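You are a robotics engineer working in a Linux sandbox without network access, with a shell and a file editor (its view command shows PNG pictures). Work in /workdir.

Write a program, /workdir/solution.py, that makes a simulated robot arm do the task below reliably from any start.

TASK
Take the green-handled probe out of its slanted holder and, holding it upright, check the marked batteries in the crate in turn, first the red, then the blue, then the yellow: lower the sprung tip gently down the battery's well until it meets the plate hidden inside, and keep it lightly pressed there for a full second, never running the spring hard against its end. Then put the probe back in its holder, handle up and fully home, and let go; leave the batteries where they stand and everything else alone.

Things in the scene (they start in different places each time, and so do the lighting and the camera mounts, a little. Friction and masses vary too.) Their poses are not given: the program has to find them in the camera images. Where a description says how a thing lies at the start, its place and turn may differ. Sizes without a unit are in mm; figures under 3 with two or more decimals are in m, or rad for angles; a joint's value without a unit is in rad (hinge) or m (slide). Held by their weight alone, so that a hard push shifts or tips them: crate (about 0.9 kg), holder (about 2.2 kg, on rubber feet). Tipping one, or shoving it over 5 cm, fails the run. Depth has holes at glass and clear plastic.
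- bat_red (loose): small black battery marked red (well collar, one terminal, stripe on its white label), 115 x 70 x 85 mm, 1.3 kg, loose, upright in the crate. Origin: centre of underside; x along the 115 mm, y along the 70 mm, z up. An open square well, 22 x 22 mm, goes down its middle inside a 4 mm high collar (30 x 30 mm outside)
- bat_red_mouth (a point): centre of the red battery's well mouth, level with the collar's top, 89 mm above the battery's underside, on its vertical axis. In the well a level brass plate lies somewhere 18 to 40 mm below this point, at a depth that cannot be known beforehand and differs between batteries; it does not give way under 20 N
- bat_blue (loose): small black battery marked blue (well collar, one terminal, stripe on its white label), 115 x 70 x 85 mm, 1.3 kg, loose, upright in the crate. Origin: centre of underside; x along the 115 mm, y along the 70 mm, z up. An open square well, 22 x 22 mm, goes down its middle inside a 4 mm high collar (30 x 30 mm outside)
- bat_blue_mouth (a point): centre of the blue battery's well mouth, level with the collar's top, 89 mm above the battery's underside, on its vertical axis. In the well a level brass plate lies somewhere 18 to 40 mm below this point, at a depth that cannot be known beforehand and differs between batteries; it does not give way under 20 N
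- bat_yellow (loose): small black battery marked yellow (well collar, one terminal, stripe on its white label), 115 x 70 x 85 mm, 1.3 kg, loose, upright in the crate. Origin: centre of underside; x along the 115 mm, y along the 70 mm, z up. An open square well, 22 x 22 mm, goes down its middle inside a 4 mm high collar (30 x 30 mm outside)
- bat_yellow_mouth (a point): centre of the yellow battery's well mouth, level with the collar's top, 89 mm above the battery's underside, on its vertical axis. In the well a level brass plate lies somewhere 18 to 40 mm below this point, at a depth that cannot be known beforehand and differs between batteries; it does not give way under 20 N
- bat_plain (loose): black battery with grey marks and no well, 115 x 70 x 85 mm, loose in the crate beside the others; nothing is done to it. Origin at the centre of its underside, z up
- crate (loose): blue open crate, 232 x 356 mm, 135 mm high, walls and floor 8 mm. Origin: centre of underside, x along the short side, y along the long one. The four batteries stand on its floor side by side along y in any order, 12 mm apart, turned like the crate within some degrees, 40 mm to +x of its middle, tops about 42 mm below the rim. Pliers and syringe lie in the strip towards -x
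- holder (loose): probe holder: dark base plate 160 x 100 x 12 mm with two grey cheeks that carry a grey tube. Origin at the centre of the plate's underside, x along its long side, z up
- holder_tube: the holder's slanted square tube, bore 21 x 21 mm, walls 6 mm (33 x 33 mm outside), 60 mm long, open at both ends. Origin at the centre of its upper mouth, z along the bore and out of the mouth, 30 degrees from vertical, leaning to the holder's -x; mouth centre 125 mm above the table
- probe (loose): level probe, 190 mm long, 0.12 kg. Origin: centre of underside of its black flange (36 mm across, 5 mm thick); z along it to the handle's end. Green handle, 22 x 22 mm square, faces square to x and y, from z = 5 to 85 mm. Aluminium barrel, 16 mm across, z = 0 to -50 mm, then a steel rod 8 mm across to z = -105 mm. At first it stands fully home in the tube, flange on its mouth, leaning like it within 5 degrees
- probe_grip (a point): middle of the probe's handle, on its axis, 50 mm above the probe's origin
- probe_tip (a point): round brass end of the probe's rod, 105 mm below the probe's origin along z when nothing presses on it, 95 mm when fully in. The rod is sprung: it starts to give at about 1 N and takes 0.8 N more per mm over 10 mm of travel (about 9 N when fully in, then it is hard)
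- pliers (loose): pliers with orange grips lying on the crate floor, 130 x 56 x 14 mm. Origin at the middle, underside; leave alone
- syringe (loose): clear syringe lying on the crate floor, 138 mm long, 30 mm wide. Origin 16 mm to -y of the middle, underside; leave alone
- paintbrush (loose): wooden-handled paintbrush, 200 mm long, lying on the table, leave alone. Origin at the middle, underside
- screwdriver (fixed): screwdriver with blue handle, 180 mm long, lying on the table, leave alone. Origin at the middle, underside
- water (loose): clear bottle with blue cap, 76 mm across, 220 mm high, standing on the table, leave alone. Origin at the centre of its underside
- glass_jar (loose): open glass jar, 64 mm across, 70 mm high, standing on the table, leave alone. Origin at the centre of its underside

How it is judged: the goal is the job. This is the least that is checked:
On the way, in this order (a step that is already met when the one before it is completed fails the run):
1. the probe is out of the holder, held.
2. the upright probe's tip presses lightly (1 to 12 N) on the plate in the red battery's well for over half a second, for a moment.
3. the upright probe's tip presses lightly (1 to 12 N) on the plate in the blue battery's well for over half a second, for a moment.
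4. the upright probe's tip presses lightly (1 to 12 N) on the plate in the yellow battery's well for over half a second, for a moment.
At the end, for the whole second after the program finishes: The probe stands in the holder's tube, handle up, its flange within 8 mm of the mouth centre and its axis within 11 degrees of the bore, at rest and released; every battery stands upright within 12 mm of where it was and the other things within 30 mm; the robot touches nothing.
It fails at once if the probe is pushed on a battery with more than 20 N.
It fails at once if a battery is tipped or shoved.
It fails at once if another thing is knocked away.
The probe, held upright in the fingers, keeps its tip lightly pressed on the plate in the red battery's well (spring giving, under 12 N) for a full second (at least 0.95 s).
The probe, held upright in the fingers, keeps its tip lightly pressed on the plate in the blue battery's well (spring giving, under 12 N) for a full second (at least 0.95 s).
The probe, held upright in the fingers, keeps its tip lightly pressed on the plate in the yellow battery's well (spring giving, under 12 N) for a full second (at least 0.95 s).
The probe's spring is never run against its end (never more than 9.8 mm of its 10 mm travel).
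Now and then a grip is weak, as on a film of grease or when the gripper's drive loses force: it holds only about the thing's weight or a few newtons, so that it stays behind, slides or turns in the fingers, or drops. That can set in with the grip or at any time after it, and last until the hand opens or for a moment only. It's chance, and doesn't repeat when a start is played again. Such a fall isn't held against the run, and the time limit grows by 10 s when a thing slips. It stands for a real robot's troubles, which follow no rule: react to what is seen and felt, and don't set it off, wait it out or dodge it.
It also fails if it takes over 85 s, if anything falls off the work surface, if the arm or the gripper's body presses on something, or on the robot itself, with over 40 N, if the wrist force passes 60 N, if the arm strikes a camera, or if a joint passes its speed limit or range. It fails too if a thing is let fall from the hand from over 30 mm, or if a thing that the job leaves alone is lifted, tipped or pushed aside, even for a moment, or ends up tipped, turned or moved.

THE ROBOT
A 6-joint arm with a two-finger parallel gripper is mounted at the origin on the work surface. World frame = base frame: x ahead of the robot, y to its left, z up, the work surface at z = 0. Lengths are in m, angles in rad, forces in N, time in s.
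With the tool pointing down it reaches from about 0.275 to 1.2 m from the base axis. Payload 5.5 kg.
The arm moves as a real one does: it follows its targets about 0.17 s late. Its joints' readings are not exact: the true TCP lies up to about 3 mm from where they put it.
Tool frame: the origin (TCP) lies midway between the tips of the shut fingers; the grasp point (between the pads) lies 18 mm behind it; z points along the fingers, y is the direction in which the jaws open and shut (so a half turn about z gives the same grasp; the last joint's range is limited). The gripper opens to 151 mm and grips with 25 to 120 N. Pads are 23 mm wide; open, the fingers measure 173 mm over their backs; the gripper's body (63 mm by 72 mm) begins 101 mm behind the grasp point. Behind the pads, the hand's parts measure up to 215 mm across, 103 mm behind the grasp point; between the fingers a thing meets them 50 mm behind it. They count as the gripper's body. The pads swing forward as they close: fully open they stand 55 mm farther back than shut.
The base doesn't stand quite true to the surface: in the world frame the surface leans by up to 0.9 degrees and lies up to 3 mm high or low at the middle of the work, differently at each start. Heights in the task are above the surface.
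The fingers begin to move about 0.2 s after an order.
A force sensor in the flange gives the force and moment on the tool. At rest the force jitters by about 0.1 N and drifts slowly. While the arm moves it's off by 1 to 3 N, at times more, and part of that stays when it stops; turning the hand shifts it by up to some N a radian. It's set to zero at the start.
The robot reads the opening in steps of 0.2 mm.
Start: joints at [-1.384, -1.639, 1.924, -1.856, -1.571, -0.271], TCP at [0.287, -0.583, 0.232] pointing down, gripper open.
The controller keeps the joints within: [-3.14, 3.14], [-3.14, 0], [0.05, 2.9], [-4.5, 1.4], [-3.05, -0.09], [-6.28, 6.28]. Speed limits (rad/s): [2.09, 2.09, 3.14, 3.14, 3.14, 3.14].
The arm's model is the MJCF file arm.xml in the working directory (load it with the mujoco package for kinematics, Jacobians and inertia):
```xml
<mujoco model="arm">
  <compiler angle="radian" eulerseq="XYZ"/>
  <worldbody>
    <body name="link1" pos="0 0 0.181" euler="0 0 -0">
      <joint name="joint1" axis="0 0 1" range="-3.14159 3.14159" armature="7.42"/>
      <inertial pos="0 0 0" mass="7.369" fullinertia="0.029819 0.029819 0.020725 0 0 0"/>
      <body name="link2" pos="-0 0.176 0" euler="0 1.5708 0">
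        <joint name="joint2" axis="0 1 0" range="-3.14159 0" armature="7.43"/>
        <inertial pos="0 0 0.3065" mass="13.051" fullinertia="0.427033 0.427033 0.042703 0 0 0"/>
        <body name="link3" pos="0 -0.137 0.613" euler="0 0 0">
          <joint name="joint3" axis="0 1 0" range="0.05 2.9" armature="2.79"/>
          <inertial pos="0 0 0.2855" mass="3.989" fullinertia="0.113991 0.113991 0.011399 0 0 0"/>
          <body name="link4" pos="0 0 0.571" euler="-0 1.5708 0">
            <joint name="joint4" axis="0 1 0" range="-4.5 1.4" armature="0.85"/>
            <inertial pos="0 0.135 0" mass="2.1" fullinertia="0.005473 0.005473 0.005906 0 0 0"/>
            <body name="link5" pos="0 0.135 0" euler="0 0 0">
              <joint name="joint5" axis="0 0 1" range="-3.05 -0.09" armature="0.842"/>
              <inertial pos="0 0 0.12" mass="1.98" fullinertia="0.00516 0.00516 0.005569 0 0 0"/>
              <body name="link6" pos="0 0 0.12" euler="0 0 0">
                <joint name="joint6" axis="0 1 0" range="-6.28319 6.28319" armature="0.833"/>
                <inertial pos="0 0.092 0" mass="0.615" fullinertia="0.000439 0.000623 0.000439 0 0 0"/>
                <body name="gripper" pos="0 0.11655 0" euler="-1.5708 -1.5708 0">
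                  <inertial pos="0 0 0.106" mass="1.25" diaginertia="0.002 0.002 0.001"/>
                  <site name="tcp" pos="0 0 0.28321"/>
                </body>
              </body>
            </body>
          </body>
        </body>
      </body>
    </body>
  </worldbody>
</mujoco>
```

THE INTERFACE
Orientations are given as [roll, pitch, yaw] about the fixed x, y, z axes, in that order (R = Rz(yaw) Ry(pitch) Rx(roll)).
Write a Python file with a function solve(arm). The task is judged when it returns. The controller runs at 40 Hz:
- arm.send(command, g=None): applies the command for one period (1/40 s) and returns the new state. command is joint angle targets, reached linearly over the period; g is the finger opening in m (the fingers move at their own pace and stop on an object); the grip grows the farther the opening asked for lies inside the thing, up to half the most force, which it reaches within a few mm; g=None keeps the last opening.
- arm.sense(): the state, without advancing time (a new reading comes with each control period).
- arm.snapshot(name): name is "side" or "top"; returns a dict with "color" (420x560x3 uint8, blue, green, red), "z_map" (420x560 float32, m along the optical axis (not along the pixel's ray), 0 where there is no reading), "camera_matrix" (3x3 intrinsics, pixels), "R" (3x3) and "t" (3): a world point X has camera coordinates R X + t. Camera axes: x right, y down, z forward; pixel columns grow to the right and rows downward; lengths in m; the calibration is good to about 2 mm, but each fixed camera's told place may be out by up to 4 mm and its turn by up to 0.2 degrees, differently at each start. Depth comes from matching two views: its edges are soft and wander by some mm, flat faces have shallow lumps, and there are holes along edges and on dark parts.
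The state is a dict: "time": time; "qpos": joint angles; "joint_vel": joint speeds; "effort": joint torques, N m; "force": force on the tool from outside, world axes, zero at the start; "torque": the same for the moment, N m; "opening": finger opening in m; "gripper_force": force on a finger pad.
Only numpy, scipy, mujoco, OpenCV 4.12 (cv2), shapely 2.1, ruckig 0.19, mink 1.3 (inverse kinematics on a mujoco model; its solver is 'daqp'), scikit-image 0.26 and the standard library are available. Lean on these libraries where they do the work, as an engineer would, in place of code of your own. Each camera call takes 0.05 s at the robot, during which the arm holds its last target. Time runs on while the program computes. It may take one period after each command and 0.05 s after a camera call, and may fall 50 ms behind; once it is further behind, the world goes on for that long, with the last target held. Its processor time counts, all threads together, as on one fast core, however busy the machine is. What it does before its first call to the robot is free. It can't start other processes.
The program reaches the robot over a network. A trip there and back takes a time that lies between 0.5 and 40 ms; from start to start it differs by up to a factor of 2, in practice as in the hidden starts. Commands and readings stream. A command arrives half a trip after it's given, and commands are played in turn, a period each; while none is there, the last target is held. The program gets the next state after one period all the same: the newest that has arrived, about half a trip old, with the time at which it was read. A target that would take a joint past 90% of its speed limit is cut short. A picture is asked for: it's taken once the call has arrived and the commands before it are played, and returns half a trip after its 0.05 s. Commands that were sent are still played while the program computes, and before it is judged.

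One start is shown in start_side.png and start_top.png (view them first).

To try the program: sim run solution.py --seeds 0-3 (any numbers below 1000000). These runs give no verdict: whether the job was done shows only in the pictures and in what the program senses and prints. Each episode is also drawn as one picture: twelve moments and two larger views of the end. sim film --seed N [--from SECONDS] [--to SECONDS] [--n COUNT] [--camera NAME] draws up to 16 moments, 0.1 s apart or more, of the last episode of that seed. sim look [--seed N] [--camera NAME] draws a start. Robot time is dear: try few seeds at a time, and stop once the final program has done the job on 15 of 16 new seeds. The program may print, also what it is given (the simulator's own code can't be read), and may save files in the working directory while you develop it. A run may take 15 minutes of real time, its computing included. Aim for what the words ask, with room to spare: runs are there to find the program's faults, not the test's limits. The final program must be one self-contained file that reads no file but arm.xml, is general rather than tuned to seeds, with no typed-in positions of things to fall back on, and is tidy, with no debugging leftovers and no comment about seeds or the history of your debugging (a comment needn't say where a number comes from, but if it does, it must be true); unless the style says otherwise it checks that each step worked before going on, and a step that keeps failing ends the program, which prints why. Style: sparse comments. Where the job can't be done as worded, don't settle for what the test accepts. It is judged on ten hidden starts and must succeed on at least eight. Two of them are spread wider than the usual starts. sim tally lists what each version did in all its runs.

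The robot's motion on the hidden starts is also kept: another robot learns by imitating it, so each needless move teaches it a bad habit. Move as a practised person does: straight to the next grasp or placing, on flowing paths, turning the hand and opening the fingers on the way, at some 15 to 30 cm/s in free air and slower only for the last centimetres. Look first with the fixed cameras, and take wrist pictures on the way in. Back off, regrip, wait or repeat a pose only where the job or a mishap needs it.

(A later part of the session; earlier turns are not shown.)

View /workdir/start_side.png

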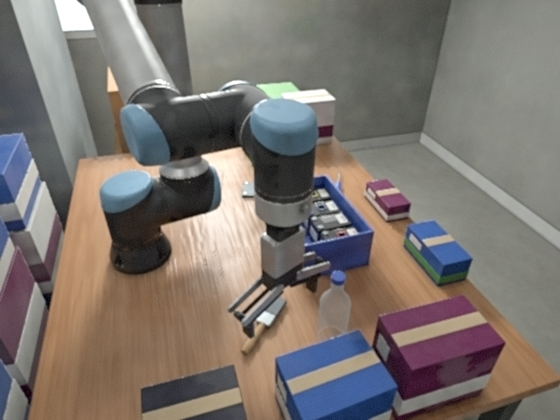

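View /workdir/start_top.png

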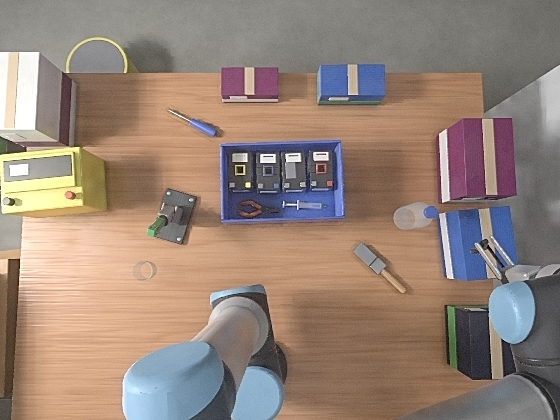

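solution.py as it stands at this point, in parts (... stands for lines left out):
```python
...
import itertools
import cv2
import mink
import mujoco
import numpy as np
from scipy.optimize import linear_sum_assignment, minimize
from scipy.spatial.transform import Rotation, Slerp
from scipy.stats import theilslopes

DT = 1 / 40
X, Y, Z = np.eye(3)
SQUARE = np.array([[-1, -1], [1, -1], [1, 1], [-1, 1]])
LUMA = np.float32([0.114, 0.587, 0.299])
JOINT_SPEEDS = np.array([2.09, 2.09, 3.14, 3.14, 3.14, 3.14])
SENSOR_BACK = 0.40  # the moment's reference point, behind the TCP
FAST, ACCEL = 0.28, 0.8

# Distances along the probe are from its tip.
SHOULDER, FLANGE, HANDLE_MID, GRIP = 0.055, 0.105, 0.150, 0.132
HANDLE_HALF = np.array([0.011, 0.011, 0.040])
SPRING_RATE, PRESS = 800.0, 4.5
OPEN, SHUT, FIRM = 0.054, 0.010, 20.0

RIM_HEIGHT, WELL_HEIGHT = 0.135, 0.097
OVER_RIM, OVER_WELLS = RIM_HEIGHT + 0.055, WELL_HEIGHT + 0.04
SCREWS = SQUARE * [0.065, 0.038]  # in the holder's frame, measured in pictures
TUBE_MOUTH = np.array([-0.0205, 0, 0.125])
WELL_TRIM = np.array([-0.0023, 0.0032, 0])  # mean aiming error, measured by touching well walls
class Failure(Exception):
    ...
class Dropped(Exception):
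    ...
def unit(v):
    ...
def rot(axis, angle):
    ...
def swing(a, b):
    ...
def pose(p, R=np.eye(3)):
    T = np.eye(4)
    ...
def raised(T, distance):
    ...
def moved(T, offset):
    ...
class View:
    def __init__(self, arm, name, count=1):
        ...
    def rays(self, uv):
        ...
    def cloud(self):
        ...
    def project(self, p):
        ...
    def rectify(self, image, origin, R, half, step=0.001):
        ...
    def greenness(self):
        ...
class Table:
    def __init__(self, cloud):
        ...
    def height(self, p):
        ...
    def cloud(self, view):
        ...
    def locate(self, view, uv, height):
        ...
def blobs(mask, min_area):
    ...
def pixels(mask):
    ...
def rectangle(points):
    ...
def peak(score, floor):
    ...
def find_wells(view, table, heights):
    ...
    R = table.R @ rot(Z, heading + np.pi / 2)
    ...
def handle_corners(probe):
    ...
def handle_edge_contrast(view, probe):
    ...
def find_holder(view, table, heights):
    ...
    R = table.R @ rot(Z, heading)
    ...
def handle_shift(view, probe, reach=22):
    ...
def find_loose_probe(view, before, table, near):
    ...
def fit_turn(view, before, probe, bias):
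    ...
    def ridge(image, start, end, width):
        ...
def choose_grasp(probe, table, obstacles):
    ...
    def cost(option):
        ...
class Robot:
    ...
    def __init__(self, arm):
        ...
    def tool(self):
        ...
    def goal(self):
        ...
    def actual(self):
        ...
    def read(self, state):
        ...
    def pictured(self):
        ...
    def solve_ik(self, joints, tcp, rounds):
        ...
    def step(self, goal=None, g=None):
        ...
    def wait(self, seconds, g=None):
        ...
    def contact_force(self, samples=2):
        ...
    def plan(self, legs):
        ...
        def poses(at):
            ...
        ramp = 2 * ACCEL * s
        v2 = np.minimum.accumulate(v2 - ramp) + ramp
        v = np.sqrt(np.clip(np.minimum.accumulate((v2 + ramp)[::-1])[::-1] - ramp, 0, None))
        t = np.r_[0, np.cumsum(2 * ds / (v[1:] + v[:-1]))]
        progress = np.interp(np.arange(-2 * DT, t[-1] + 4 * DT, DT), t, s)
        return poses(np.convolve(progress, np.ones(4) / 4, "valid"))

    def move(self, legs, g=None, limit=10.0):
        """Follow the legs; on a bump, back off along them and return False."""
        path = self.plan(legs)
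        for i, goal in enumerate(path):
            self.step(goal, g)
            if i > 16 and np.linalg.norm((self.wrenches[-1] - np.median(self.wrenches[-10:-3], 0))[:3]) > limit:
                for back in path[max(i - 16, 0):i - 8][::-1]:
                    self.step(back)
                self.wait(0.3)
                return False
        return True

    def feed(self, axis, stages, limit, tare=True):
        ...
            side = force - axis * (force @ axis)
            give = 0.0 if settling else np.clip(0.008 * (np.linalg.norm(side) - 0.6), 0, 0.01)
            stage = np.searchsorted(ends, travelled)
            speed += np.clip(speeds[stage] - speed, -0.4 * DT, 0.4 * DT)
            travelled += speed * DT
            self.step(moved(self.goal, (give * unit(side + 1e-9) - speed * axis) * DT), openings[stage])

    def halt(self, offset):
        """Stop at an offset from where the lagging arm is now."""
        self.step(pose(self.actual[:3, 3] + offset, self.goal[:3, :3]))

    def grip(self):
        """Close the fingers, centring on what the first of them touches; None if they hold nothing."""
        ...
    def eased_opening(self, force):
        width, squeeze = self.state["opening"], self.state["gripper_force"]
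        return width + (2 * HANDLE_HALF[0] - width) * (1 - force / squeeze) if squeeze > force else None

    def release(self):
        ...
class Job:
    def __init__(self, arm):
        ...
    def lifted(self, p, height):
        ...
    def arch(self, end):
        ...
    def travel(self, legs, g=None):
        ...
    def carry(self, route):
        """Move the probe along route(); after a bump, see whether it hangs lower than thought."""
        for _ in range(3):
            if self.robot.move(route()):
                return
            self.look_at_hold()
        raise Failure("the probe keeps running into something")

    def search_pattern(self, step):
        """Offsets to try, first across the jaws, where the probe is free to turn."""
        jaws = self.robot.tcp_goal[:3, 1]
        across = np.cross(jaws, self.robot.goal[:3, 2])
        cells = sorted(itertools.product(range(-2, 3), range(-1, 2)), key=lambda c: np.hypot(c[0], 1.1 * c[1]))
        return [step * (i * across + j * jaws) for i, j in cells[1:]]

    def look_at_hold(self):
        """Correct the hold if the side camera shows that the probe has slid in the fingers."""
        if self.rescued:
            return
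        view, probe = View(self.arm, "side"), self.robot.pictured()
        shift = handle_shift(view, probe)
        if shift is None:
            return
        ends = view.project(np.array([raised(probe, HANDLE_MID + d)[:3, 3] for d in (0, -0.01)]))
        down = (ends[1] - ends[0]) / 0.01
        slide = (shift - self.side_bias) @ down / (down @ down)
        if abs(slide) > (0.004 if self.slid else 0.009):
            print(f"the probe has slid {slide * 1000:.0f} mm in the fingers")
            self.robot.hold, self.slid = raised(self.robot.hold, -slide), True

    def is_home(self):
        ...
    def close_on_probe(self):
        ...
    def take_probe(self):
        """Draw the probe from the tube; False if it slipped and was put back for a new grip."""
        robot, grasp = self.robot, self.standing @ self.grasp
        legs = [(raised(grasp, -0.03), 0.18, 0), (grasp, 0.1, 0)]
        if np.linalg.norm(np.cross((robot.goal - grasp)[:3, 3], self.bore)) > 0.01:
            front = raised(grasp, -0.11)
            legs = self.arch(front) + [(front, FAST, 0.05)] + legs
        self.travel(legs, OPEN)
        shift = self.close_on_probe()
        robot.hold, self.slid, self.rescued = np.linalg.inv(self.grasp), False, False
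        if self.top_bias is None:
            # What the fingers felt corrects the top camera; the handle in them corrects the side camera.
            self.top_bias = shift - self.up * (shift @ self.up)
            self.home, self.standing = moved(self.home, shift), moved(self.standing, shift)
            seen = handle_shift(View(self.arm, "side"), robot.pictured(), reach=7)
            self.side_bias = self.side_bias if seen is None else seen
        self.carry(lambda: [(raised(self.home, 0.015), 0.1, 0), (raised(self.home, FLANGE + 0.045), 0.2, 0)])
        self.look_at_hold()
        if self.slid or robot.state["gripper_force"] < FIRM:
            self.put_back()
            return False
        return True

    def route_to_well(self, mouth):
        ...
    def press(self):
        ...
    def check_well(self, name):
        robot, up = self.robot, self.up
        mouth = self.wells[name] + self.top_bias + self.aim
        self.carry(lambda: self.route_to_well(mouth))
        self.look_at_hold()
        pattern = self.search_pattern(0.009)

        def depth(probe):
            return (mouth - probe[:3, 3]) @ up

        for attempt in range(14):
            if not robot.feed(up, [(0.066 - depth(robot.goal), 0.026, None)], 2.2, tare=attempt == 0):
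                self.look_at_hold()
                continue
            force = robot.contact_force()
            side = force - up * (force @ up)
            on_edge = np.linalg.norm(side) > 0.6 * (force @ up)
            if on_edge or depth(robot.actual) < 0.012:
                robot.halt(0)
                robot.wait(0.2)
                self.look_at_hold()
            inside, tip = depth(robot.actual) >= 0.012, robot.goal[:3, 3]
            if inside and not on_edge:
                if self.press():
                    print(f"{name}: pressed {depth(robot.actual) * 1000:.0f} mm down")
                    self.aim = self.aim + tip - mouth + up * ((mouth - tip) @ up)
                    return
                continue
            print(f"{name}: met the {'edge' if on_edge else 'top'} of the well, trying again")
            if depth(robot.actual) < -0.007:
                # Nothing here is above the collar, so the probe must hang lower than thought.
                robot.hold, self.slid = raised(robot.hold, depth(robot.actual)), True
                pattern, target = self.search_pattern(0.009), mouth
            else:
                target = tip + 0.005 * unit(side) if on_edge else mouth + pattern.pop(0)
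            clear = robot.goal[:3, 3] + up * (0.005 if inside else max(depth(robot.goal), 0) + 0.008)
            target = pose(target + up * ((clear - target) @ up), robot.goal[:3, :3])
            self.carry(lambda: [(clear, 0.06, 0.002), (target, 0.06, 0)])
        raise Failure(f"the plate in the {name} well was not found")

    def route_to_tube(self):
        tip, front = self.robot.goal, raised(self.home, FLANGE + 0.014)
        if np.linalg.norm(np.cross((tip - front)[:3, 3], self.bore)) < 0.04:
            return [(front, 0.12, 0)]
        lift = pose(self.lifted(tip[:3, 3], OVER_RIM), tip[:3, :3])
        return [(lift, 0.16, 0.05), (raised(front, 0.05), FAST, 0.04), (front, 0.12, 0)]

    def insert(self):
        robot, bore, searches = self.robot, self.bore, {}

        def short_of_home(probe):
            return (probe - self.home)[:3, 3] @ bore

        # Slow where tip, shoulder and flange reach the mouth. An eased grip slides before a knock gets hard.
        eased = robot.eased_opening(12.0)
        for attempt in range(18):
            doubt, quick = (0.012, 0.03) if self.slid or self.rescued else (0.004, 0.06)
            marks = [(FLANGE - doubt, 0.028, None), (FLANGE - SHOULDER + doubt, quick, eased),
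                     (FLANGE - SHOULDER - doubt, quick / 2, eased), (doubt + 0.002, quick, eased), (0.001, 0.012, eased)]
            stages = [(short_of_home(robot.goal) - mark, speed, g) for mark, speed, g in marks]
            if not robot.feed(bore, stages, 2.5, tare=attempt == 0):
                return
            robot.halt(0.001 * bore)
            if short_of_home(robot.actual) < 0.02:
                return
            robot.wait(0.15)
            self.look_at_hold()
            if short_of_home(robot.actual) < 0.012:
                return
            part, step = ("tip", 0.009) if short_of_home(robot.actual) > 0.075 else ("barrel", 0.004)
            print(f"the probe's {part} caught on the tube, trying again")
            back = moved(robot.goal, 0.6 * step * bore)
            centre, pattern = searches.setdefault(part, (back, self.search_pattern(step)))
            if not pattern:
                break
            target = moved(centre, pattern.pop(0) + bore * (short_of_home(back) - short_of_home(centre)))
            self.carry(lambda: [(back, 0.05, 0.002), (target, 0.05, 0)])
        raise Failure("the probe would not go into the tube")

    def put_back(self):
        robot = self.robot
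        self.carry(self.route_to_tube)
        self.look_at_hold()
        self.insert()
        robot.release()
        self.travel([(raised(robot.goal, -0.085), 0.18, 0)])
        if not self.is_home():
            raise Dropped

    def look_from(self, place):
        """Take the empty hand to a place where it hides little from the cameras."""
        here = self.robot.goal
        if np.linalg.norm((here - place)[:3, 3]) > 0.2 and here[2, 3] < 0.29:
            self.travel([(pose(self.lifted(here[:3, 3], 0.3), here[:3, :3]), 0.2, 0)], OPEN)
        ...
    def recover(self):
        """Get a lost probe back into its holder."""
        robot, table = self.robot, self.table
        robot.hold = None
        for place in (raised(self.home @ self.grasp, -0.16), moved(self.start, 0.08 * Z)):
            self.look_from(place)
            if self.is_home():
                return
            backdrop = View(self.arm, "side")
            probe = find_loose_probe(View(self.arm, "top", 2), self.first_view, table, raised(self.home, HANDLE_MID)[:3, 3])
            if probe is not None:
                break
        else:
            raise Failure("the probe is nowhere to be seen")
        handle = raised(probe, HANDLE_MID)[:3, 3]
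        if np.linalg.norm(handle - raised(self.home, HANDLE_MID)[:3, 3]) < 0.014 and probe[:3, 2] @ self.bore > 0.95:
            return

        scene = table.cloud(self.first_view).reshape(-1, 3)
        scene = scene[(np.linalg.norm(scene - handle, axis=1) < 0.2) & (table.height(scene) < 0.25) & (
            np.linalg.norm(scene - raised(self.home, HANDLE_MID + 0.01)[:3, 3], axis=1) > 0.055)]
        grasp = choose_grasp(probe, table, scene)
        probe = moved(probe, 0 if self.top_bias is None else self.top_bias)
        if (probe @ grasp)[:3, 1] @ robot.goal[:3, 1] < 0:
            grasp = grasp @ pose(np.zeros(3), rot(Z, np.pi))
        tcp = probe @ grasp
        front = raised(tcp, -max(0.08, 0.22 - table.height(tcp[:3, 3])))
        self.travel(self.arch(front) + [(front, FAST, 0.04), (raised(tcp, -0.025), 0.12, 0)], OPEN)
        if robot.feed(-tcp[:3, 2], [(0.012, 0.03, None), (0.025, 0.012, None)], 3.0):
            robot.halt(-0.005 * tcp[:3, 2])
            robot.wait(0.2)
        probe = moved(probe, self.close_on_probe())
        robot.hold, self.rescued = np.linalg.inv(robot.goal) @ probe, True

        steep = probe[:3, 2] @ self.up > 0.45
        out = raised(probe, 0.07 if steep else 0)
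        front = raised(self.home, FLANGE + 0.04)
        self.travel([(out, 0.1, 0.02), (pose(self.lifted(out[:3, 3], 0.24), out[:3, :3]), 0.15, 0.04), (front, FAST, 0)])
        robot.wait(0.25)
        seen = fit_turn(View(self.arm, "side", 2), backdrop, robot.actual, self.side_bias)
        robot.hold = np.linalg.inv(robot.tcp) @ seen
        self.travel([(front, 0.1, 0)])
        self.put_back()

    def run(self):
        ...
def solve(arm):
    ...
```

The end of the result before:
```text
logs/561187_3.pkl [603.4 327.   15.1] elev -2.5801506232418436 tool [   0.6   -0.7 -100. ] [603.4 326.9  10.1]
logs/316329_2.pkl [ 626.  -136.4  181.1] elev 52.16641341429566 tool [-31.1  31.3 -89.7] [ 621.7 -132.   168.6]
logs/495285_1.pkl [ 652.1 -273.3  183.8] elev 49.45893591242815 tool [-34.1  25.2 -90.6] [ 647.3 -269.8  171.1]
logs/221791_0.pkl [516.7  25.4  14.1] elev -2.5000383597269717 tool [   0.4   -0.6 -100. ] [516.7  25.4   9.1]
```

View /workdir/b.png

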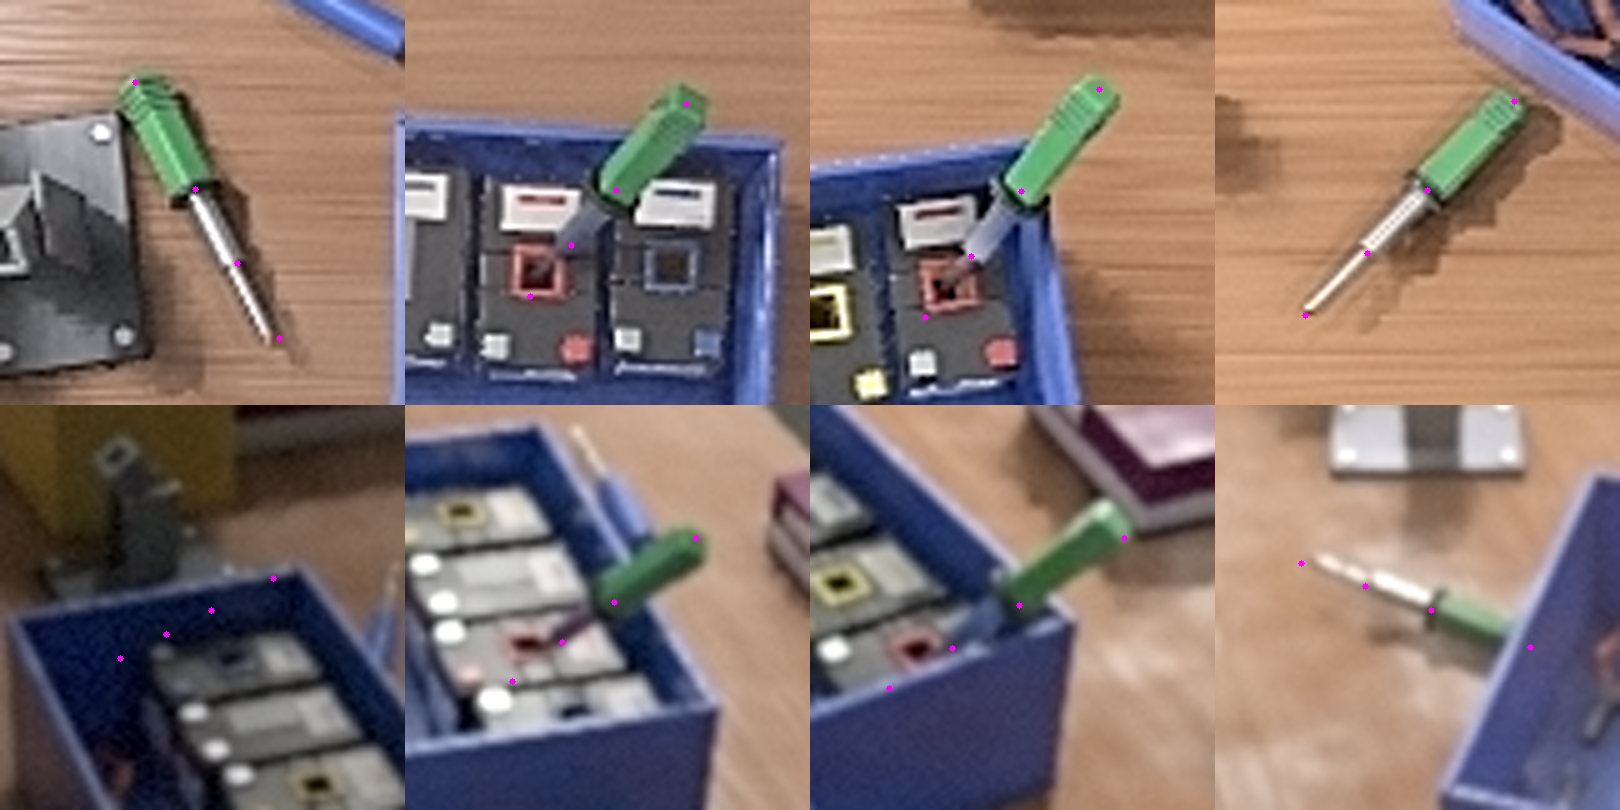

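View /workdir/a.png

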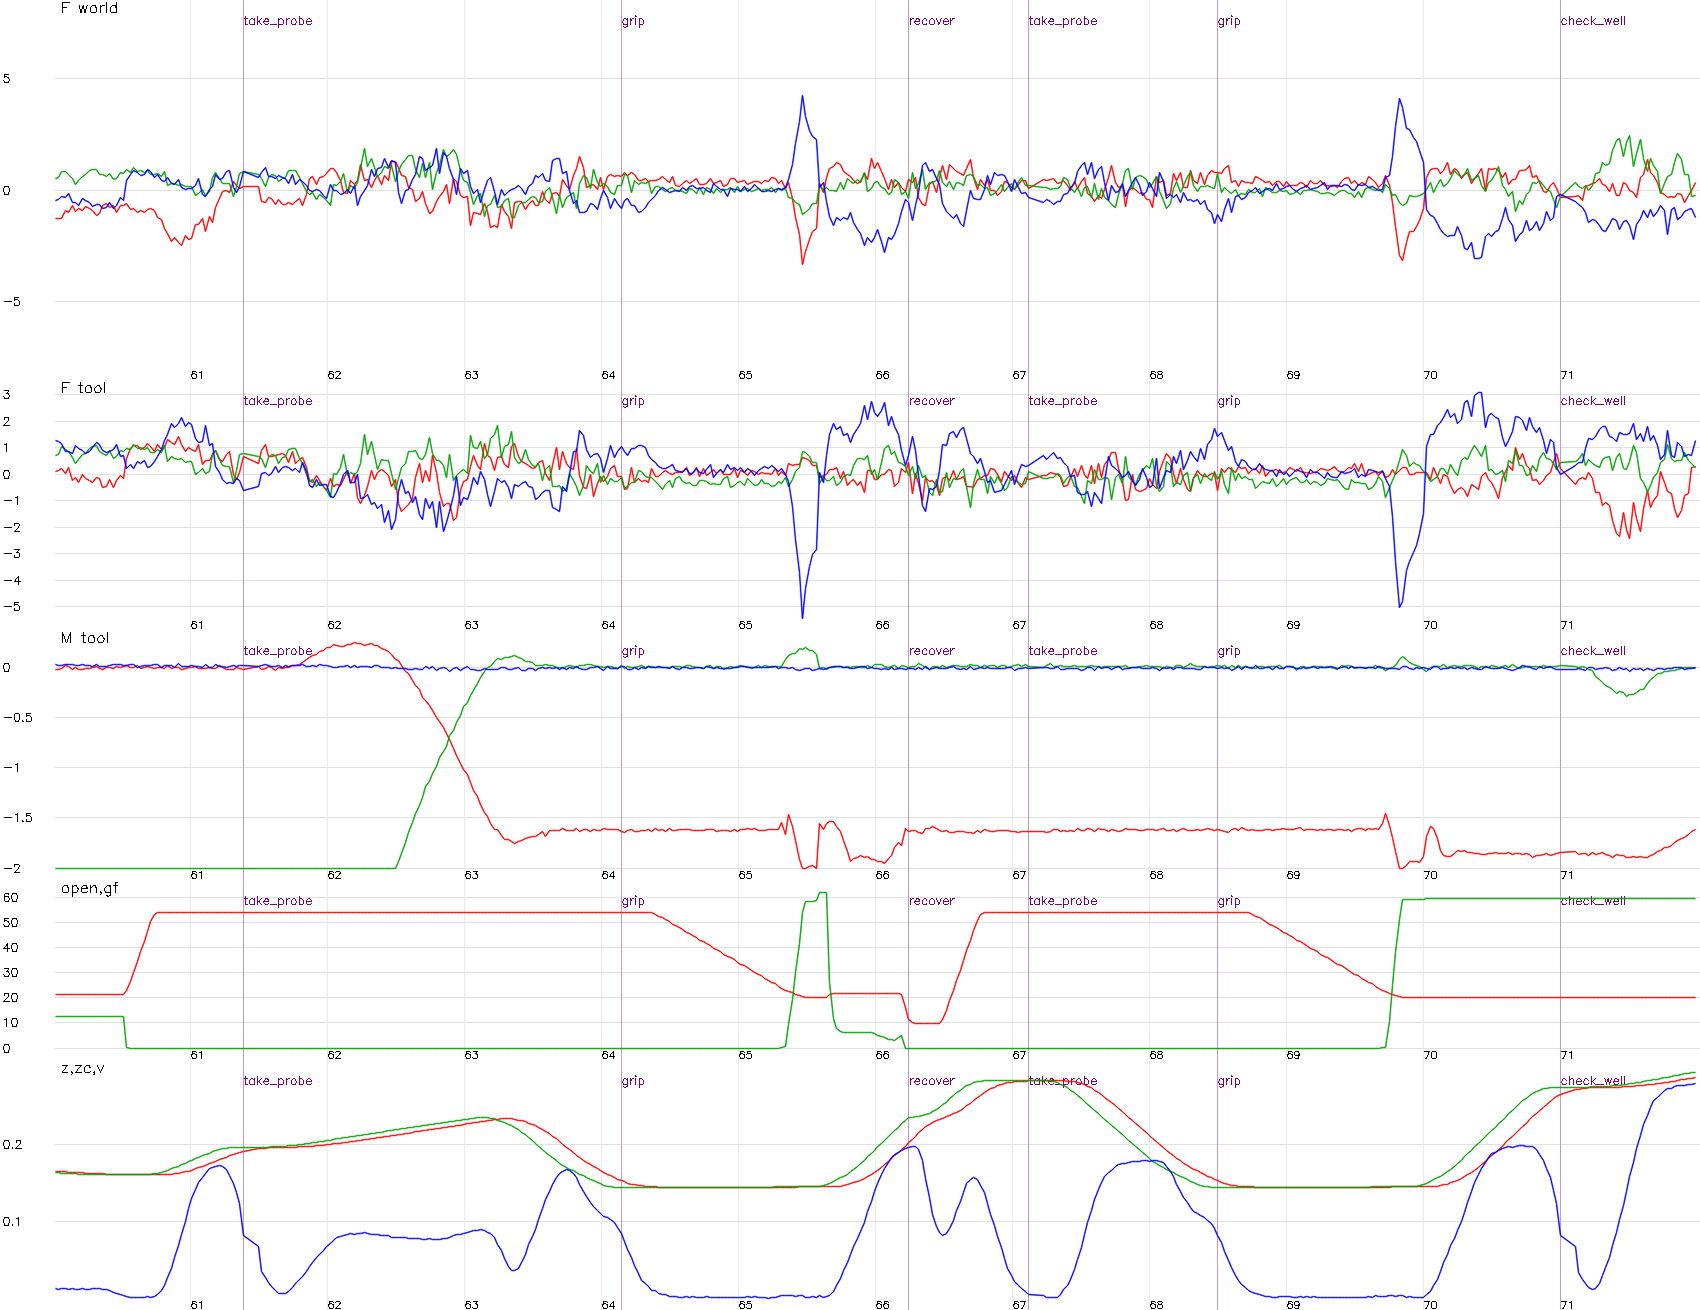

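```bash
cd /workdir; python - <<'E'
s=open('solution.py').read()
a=s.index("    def insert(self):"); b=s.index("    def put_back(self):")
s=s[:a]+'''    def short_of_home(self, probe):
        return (probe - self.home)[:3, 3] @ self.bore

    def centre_in_tube(self, direction):
        """Feel for two opposite walls with the rod. With only one it is outside: line up anew, return False."""
        robot, start = self.robot, self.robot.goal
        robot.wait(0.25, SHUT)
        ahead, behind = (robot.feel(s * direction, start[:3, 3], 0.017) for s in (1, -1))
        if ahead is not None and behind is not None:
            self.carry(lambda: [(moved(start, (ahead - behind) / 2 * direction), 0.05, 0)])
            return True
        if ahead is None and behind is None:
            raise Failure("the probe missed the tube")
        offset = (ahead + 0.0205 if behind is None else -behind - 0.0205) * direction
        out = moved(start, (FLANGE + 0.012 - self.short_of_home(start)) * self.bore)
        self.carry(lambda: [(start, 0.05, 0.003), (out, 0.1, 0.005), (moved(out, offset), 0.1, 0)])
        return False

    def insert(self):
        robot, bore = self.robot, self.bore
        sides = itertools.cycle([self.home[:3, 1], self.home[:3, 0]])
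        entry, pattern, verify = robot.goal, self.search_pattern(), self.rescued
        eased = robot.eased_opening(12.0)
        for attempt in range(10):
            # Slow where tip, shoulder and flange reach the mouth. An eased grip slides before a knock gets hard.
            doubt, quick = (0.012, 0.035) if self.slid or self.rescued else (0.004, 0.06)
            marks = [(FLANGE - 0.028, 0.028, None)] if verify else [
                (FLANGE - doubt, 0.028, None), (FLANGE - SHOULDER + doubt, quick, eased),
                (FLANGE - SHOULDER - doubt, quick / 2, eased), (doubt + 0.002, quick, eased), (0.001, 0.012, eased)]
            stages = [(self.short_of_home(robot.goal) - mark, speed, g) for mark, speed, g in marks]
            if not robot.feed(bore, stages, 2.5, tare=attempt == 0):
                if not verify:
                    return
                verify = not self.centre_in_tube(self.home[:3, 1])
                continue
            robot.halt(0.001 * bore)
            if self.short_of_home(robot.actual) < 0.02:
                return
            robot.wait(0.15)
            self.look_at_hold()
            left = self.short_of_home(robot.actual)
            if left < 0.012:
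                return
            print("the probe caught on the tube, lining it up again")
            back = moved(robot.goal, 0.005 * bore)
            if left > 0.085:
                target = moved(entry, pattern.pop(0) + bore * (self.short_of_home(back) - self.short_of_home(entry)))
                self.carry(lambda: [(back, 0.05, 0.002), (target, 0.05, 0)])
                verify = True
            else:
                self.carry(lambda: [(back, 0.05, 0)])
                verify = not self.centre_in_tube(next(sides))
        raise Failure("the probe would not go into the tube")

'''+s[b:]
a=s.index("    def search_pattern"); b=s.index("    def look_at_hold")
s=s[:a]+'''    def search_pattern(self):
        """Offsets to try, first along the probe's y, where its place is least sure."""
        cells = sorted(itertools.product(range(-1, 2), range(-2, 3)), key=lambda c: np.hypot(1.1 * c[0], c[1]))
        return [self.robot.goal[:3, :2] @ cell * 0.012 for cell in cells[1:]]

'''+s[b:]
s=s.replace("self.search_pattern(0.009)","self.search_pattern()")
s=s.replace('''        return width + (2 * HANDLE_HALF[0] - width) * (1 - force / squeeze) if squeeze > force else None''','''        sunk = max(2 * HANDLE_HALF[0] - width, squeeze / PAD_RATE)
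        return width + sunk * (1 - force / squeeze) if squeeze > force else None''')
s=s.replace("SPRING_RATE, PRESS = 800.0, 4.5","SPRING_RATE, PAD_RATE, PRESS = 800.0, 36000.0, 4.5")
s=s.replace('''    def halt(self, offset):''','''    def feel(self, direction, origin, reach):
        """How far from origin a wall is met along direction, or None."""
        while (self.goal[:3, 3] - origin) @ direction < reach + 0.003:
            self.step(moved(self.goal, 0.016 * DT * direction))
            if self.contact_force() @ direction < -0.9:
                distance = (self.actual[:3, 3] - origin) @ direction
                self.step(moved(self.goal, -0.005 * direction))
                return distance
        return None

    def halt(self, offset):''')
s=s.replace('''    def move(self, legs, g=None, limit=10.0):
        """Follow the legs; on a bump, back off along them and return False."""''','''    def move(self, legs, g=None, abort=lambda: False):
        """Follow the legs; False if aborted, or after backing off from a bump."""''').replace('''            self.step(goal, g)
            if i > 16 and np.linalg.norm((self.wrenches[-1] - np.median(self.wrenches[-10:-3], 0))[:3]) > limit:''','''            self.step(goal, g)
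            if abort():
                self.wait(0.3)
                return False
            if i > 16 and np.linalg.norm((self.wrenches[-1] - np.median(self.wrenches[-10:-3], 0))[:3]) > BUMP:''')
s=s.replace("FAST, ACCEL = 0.28, 0.8","FAST, ACCEL, BUMP = 0.28, 0.8, 10.0")
s=s.replace('''        self.carry(lambda: [(raised(self.home, 0.015), 0.1, 0), (raised(self.home, FLANGE + 0.045), 0.2, 0)])
        self.look_at_hold()
        if self.slid or robot.state["gripper_force"] < FIRM:
            self.put_back()
            return False
        return True
''','''        drawn = robot.move([(raised(self.home, 0.015), 0.1, 0), (raised(self.home, FLANGE + 0.045), 0.2, 0)],
                           abort=lambda: robot.state["gripper_force"] < FIRM)
        self.look_at_hold()
        if drawn and not self.slid:
            return True
        print("the grip did not hold, putting the probe back to grip again")
        self.seat()
        return False
''')
s=s.replace('''    def put_back(self):
        robot = self.robot
        self.carry(self.route_to_tube)
        self.look_at_hold()
        self.insert()
        robot.release()
        self.travel([(raised(robot.goal, -0.085), 0.18, 0)])
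        if not self.is_home():
            raise Dropped
''','''    def seat(self):
        robot = self.robot
        self.insert()
        robot.release()
        self.travel([(raised(robot.goal, -0.085), 0.18, 0)])
        if not self.is_home():
            raise Dropped

    def put_back(self):
        self.carry(self.route_to_tube)
        self.look_at_hold()
        self.seat()
''')
s=s.replace('''        self.travel([(front, 0.1, 0)])
        self.put_back()''','''        self.travel([(front, 0.1, 0.01), (raised(front, -0.026), 0.1, 0)])
        self.seat()''')
s=s.replace('''        if np.linalg.norm(np.cross((tip - front)[:3, 3], self.bore)) < 0.04:''','''        if tip[:3, 2] @ self.bore > 0.999:''')
s=s.replace('''            backdrop = View(self.arm, "side")
''','''            backdrop = View(self.arm, "side")
''')
open('solution.py','w').write(s)
E
cat > drop.txt <<'E'
def _setup(w):
    def f(s,t,g):
        key=int(abs(s.shots[0][2]['t'][0])*1e7); kind,mark,dt,dur=PLAN.get(key,PLAN.get(0))
        ts=[x for n,x in s.marks if n==mark]
        if not ts or not 0<s.t-ts[0]-dt<dur: return g
        if 'said' not in s.meta: s.meta['said']=1; print('inject',kind,'at',s.t)
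        if kind=='weak' and g>.03: s.meta['over']=1
        return g if 'over' in s.meta else {'drop':.03,'blip':.0235,'weak':.02197}[kind]
    w.fault=f
E
mv logs/* old/; (cat solution.py harness.txt drop.txt; echo "PLAN={221791:('weak','grip',1.9,30),495285:('drop','put_back',.6,.5),316329:('blip','put_back',1.5,.09),561187:('drop','check_well',.1,.5)}") > dev.py; sim run dev.py --seeds 11-14
```

```text
seed 11: ran (39.13 s)
  peaks (forces smoothed over 0.04 s; joint_speed as a share of its limit): {'wrist_N': 4.59, 'joint_speed': 0.55}
  printed:
    inject weak at 6.6333
    the grip did not hold, putting the probe back to grip again
    red: pressed 38 mm down
    blue: pressed 32 mm down
    yellow: pressed 26 mm down
    done: three wells checked, probe home
    logs/221791_1.pkl
seed 12: ran (47.29 s, 0.06 s of it while the program computed)
  peaks (forces smoothed over 0.04 s; joint_speed as a share of its limit): {'wrist_N': 20.62, 'joint_speed': 0.55}
  printed:
    red: pressed 42 mm down
    blue: pressed 32 mm down
    yellow: pressed 39 mm down
    inject drop at 24.6583
    lost track of the probe, looking for it
    done: three wells checked, probe home
    logs/495285_2.pkl
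seed 13: ran (33.87 s)
  peaks (forces smoothed over 0.04 s; joint_speed as a share of its limit): {'wrist_N': 3.58, 'joint_speed': 0.55}
  printed:
    red: pressed 35 mm down
    blue: pressed 38 mm down
    yellow: pressed 27 mm down
    inject blip at 25.525
    the probe has slid 15 mm in the fingers
    done: three wells checked, probe home
    logs/316329_0.pkl
seed 14: ran (59.6 s, 0.05 s of it while the program computed)
  peaks (forces smoothed over 0.04 s; joint_speed as a share of its limit): {'wrist_N': 26.55, 'joint_speed': 0.56}
  printed:
    inject drop at 7.5417
    lost track of the probe, looking for it
    red: pressed 23 mm down
    blue: pressed 38 mm down
    yellow: pressed 38 mm down
    done: three wells checked, probe home
    logs/561187_3.pkl
seed 11 drawn, picture: /workdir/pics/film_37_11.png
seed 12 drawn, picture: /workdir/pics/film_37_12.png
seed 13 drawn, picture: /workdir/pics/film_37_13.png
seed 14 drawn, picture: /workdir/pics/film_37_14.png
4 run
```

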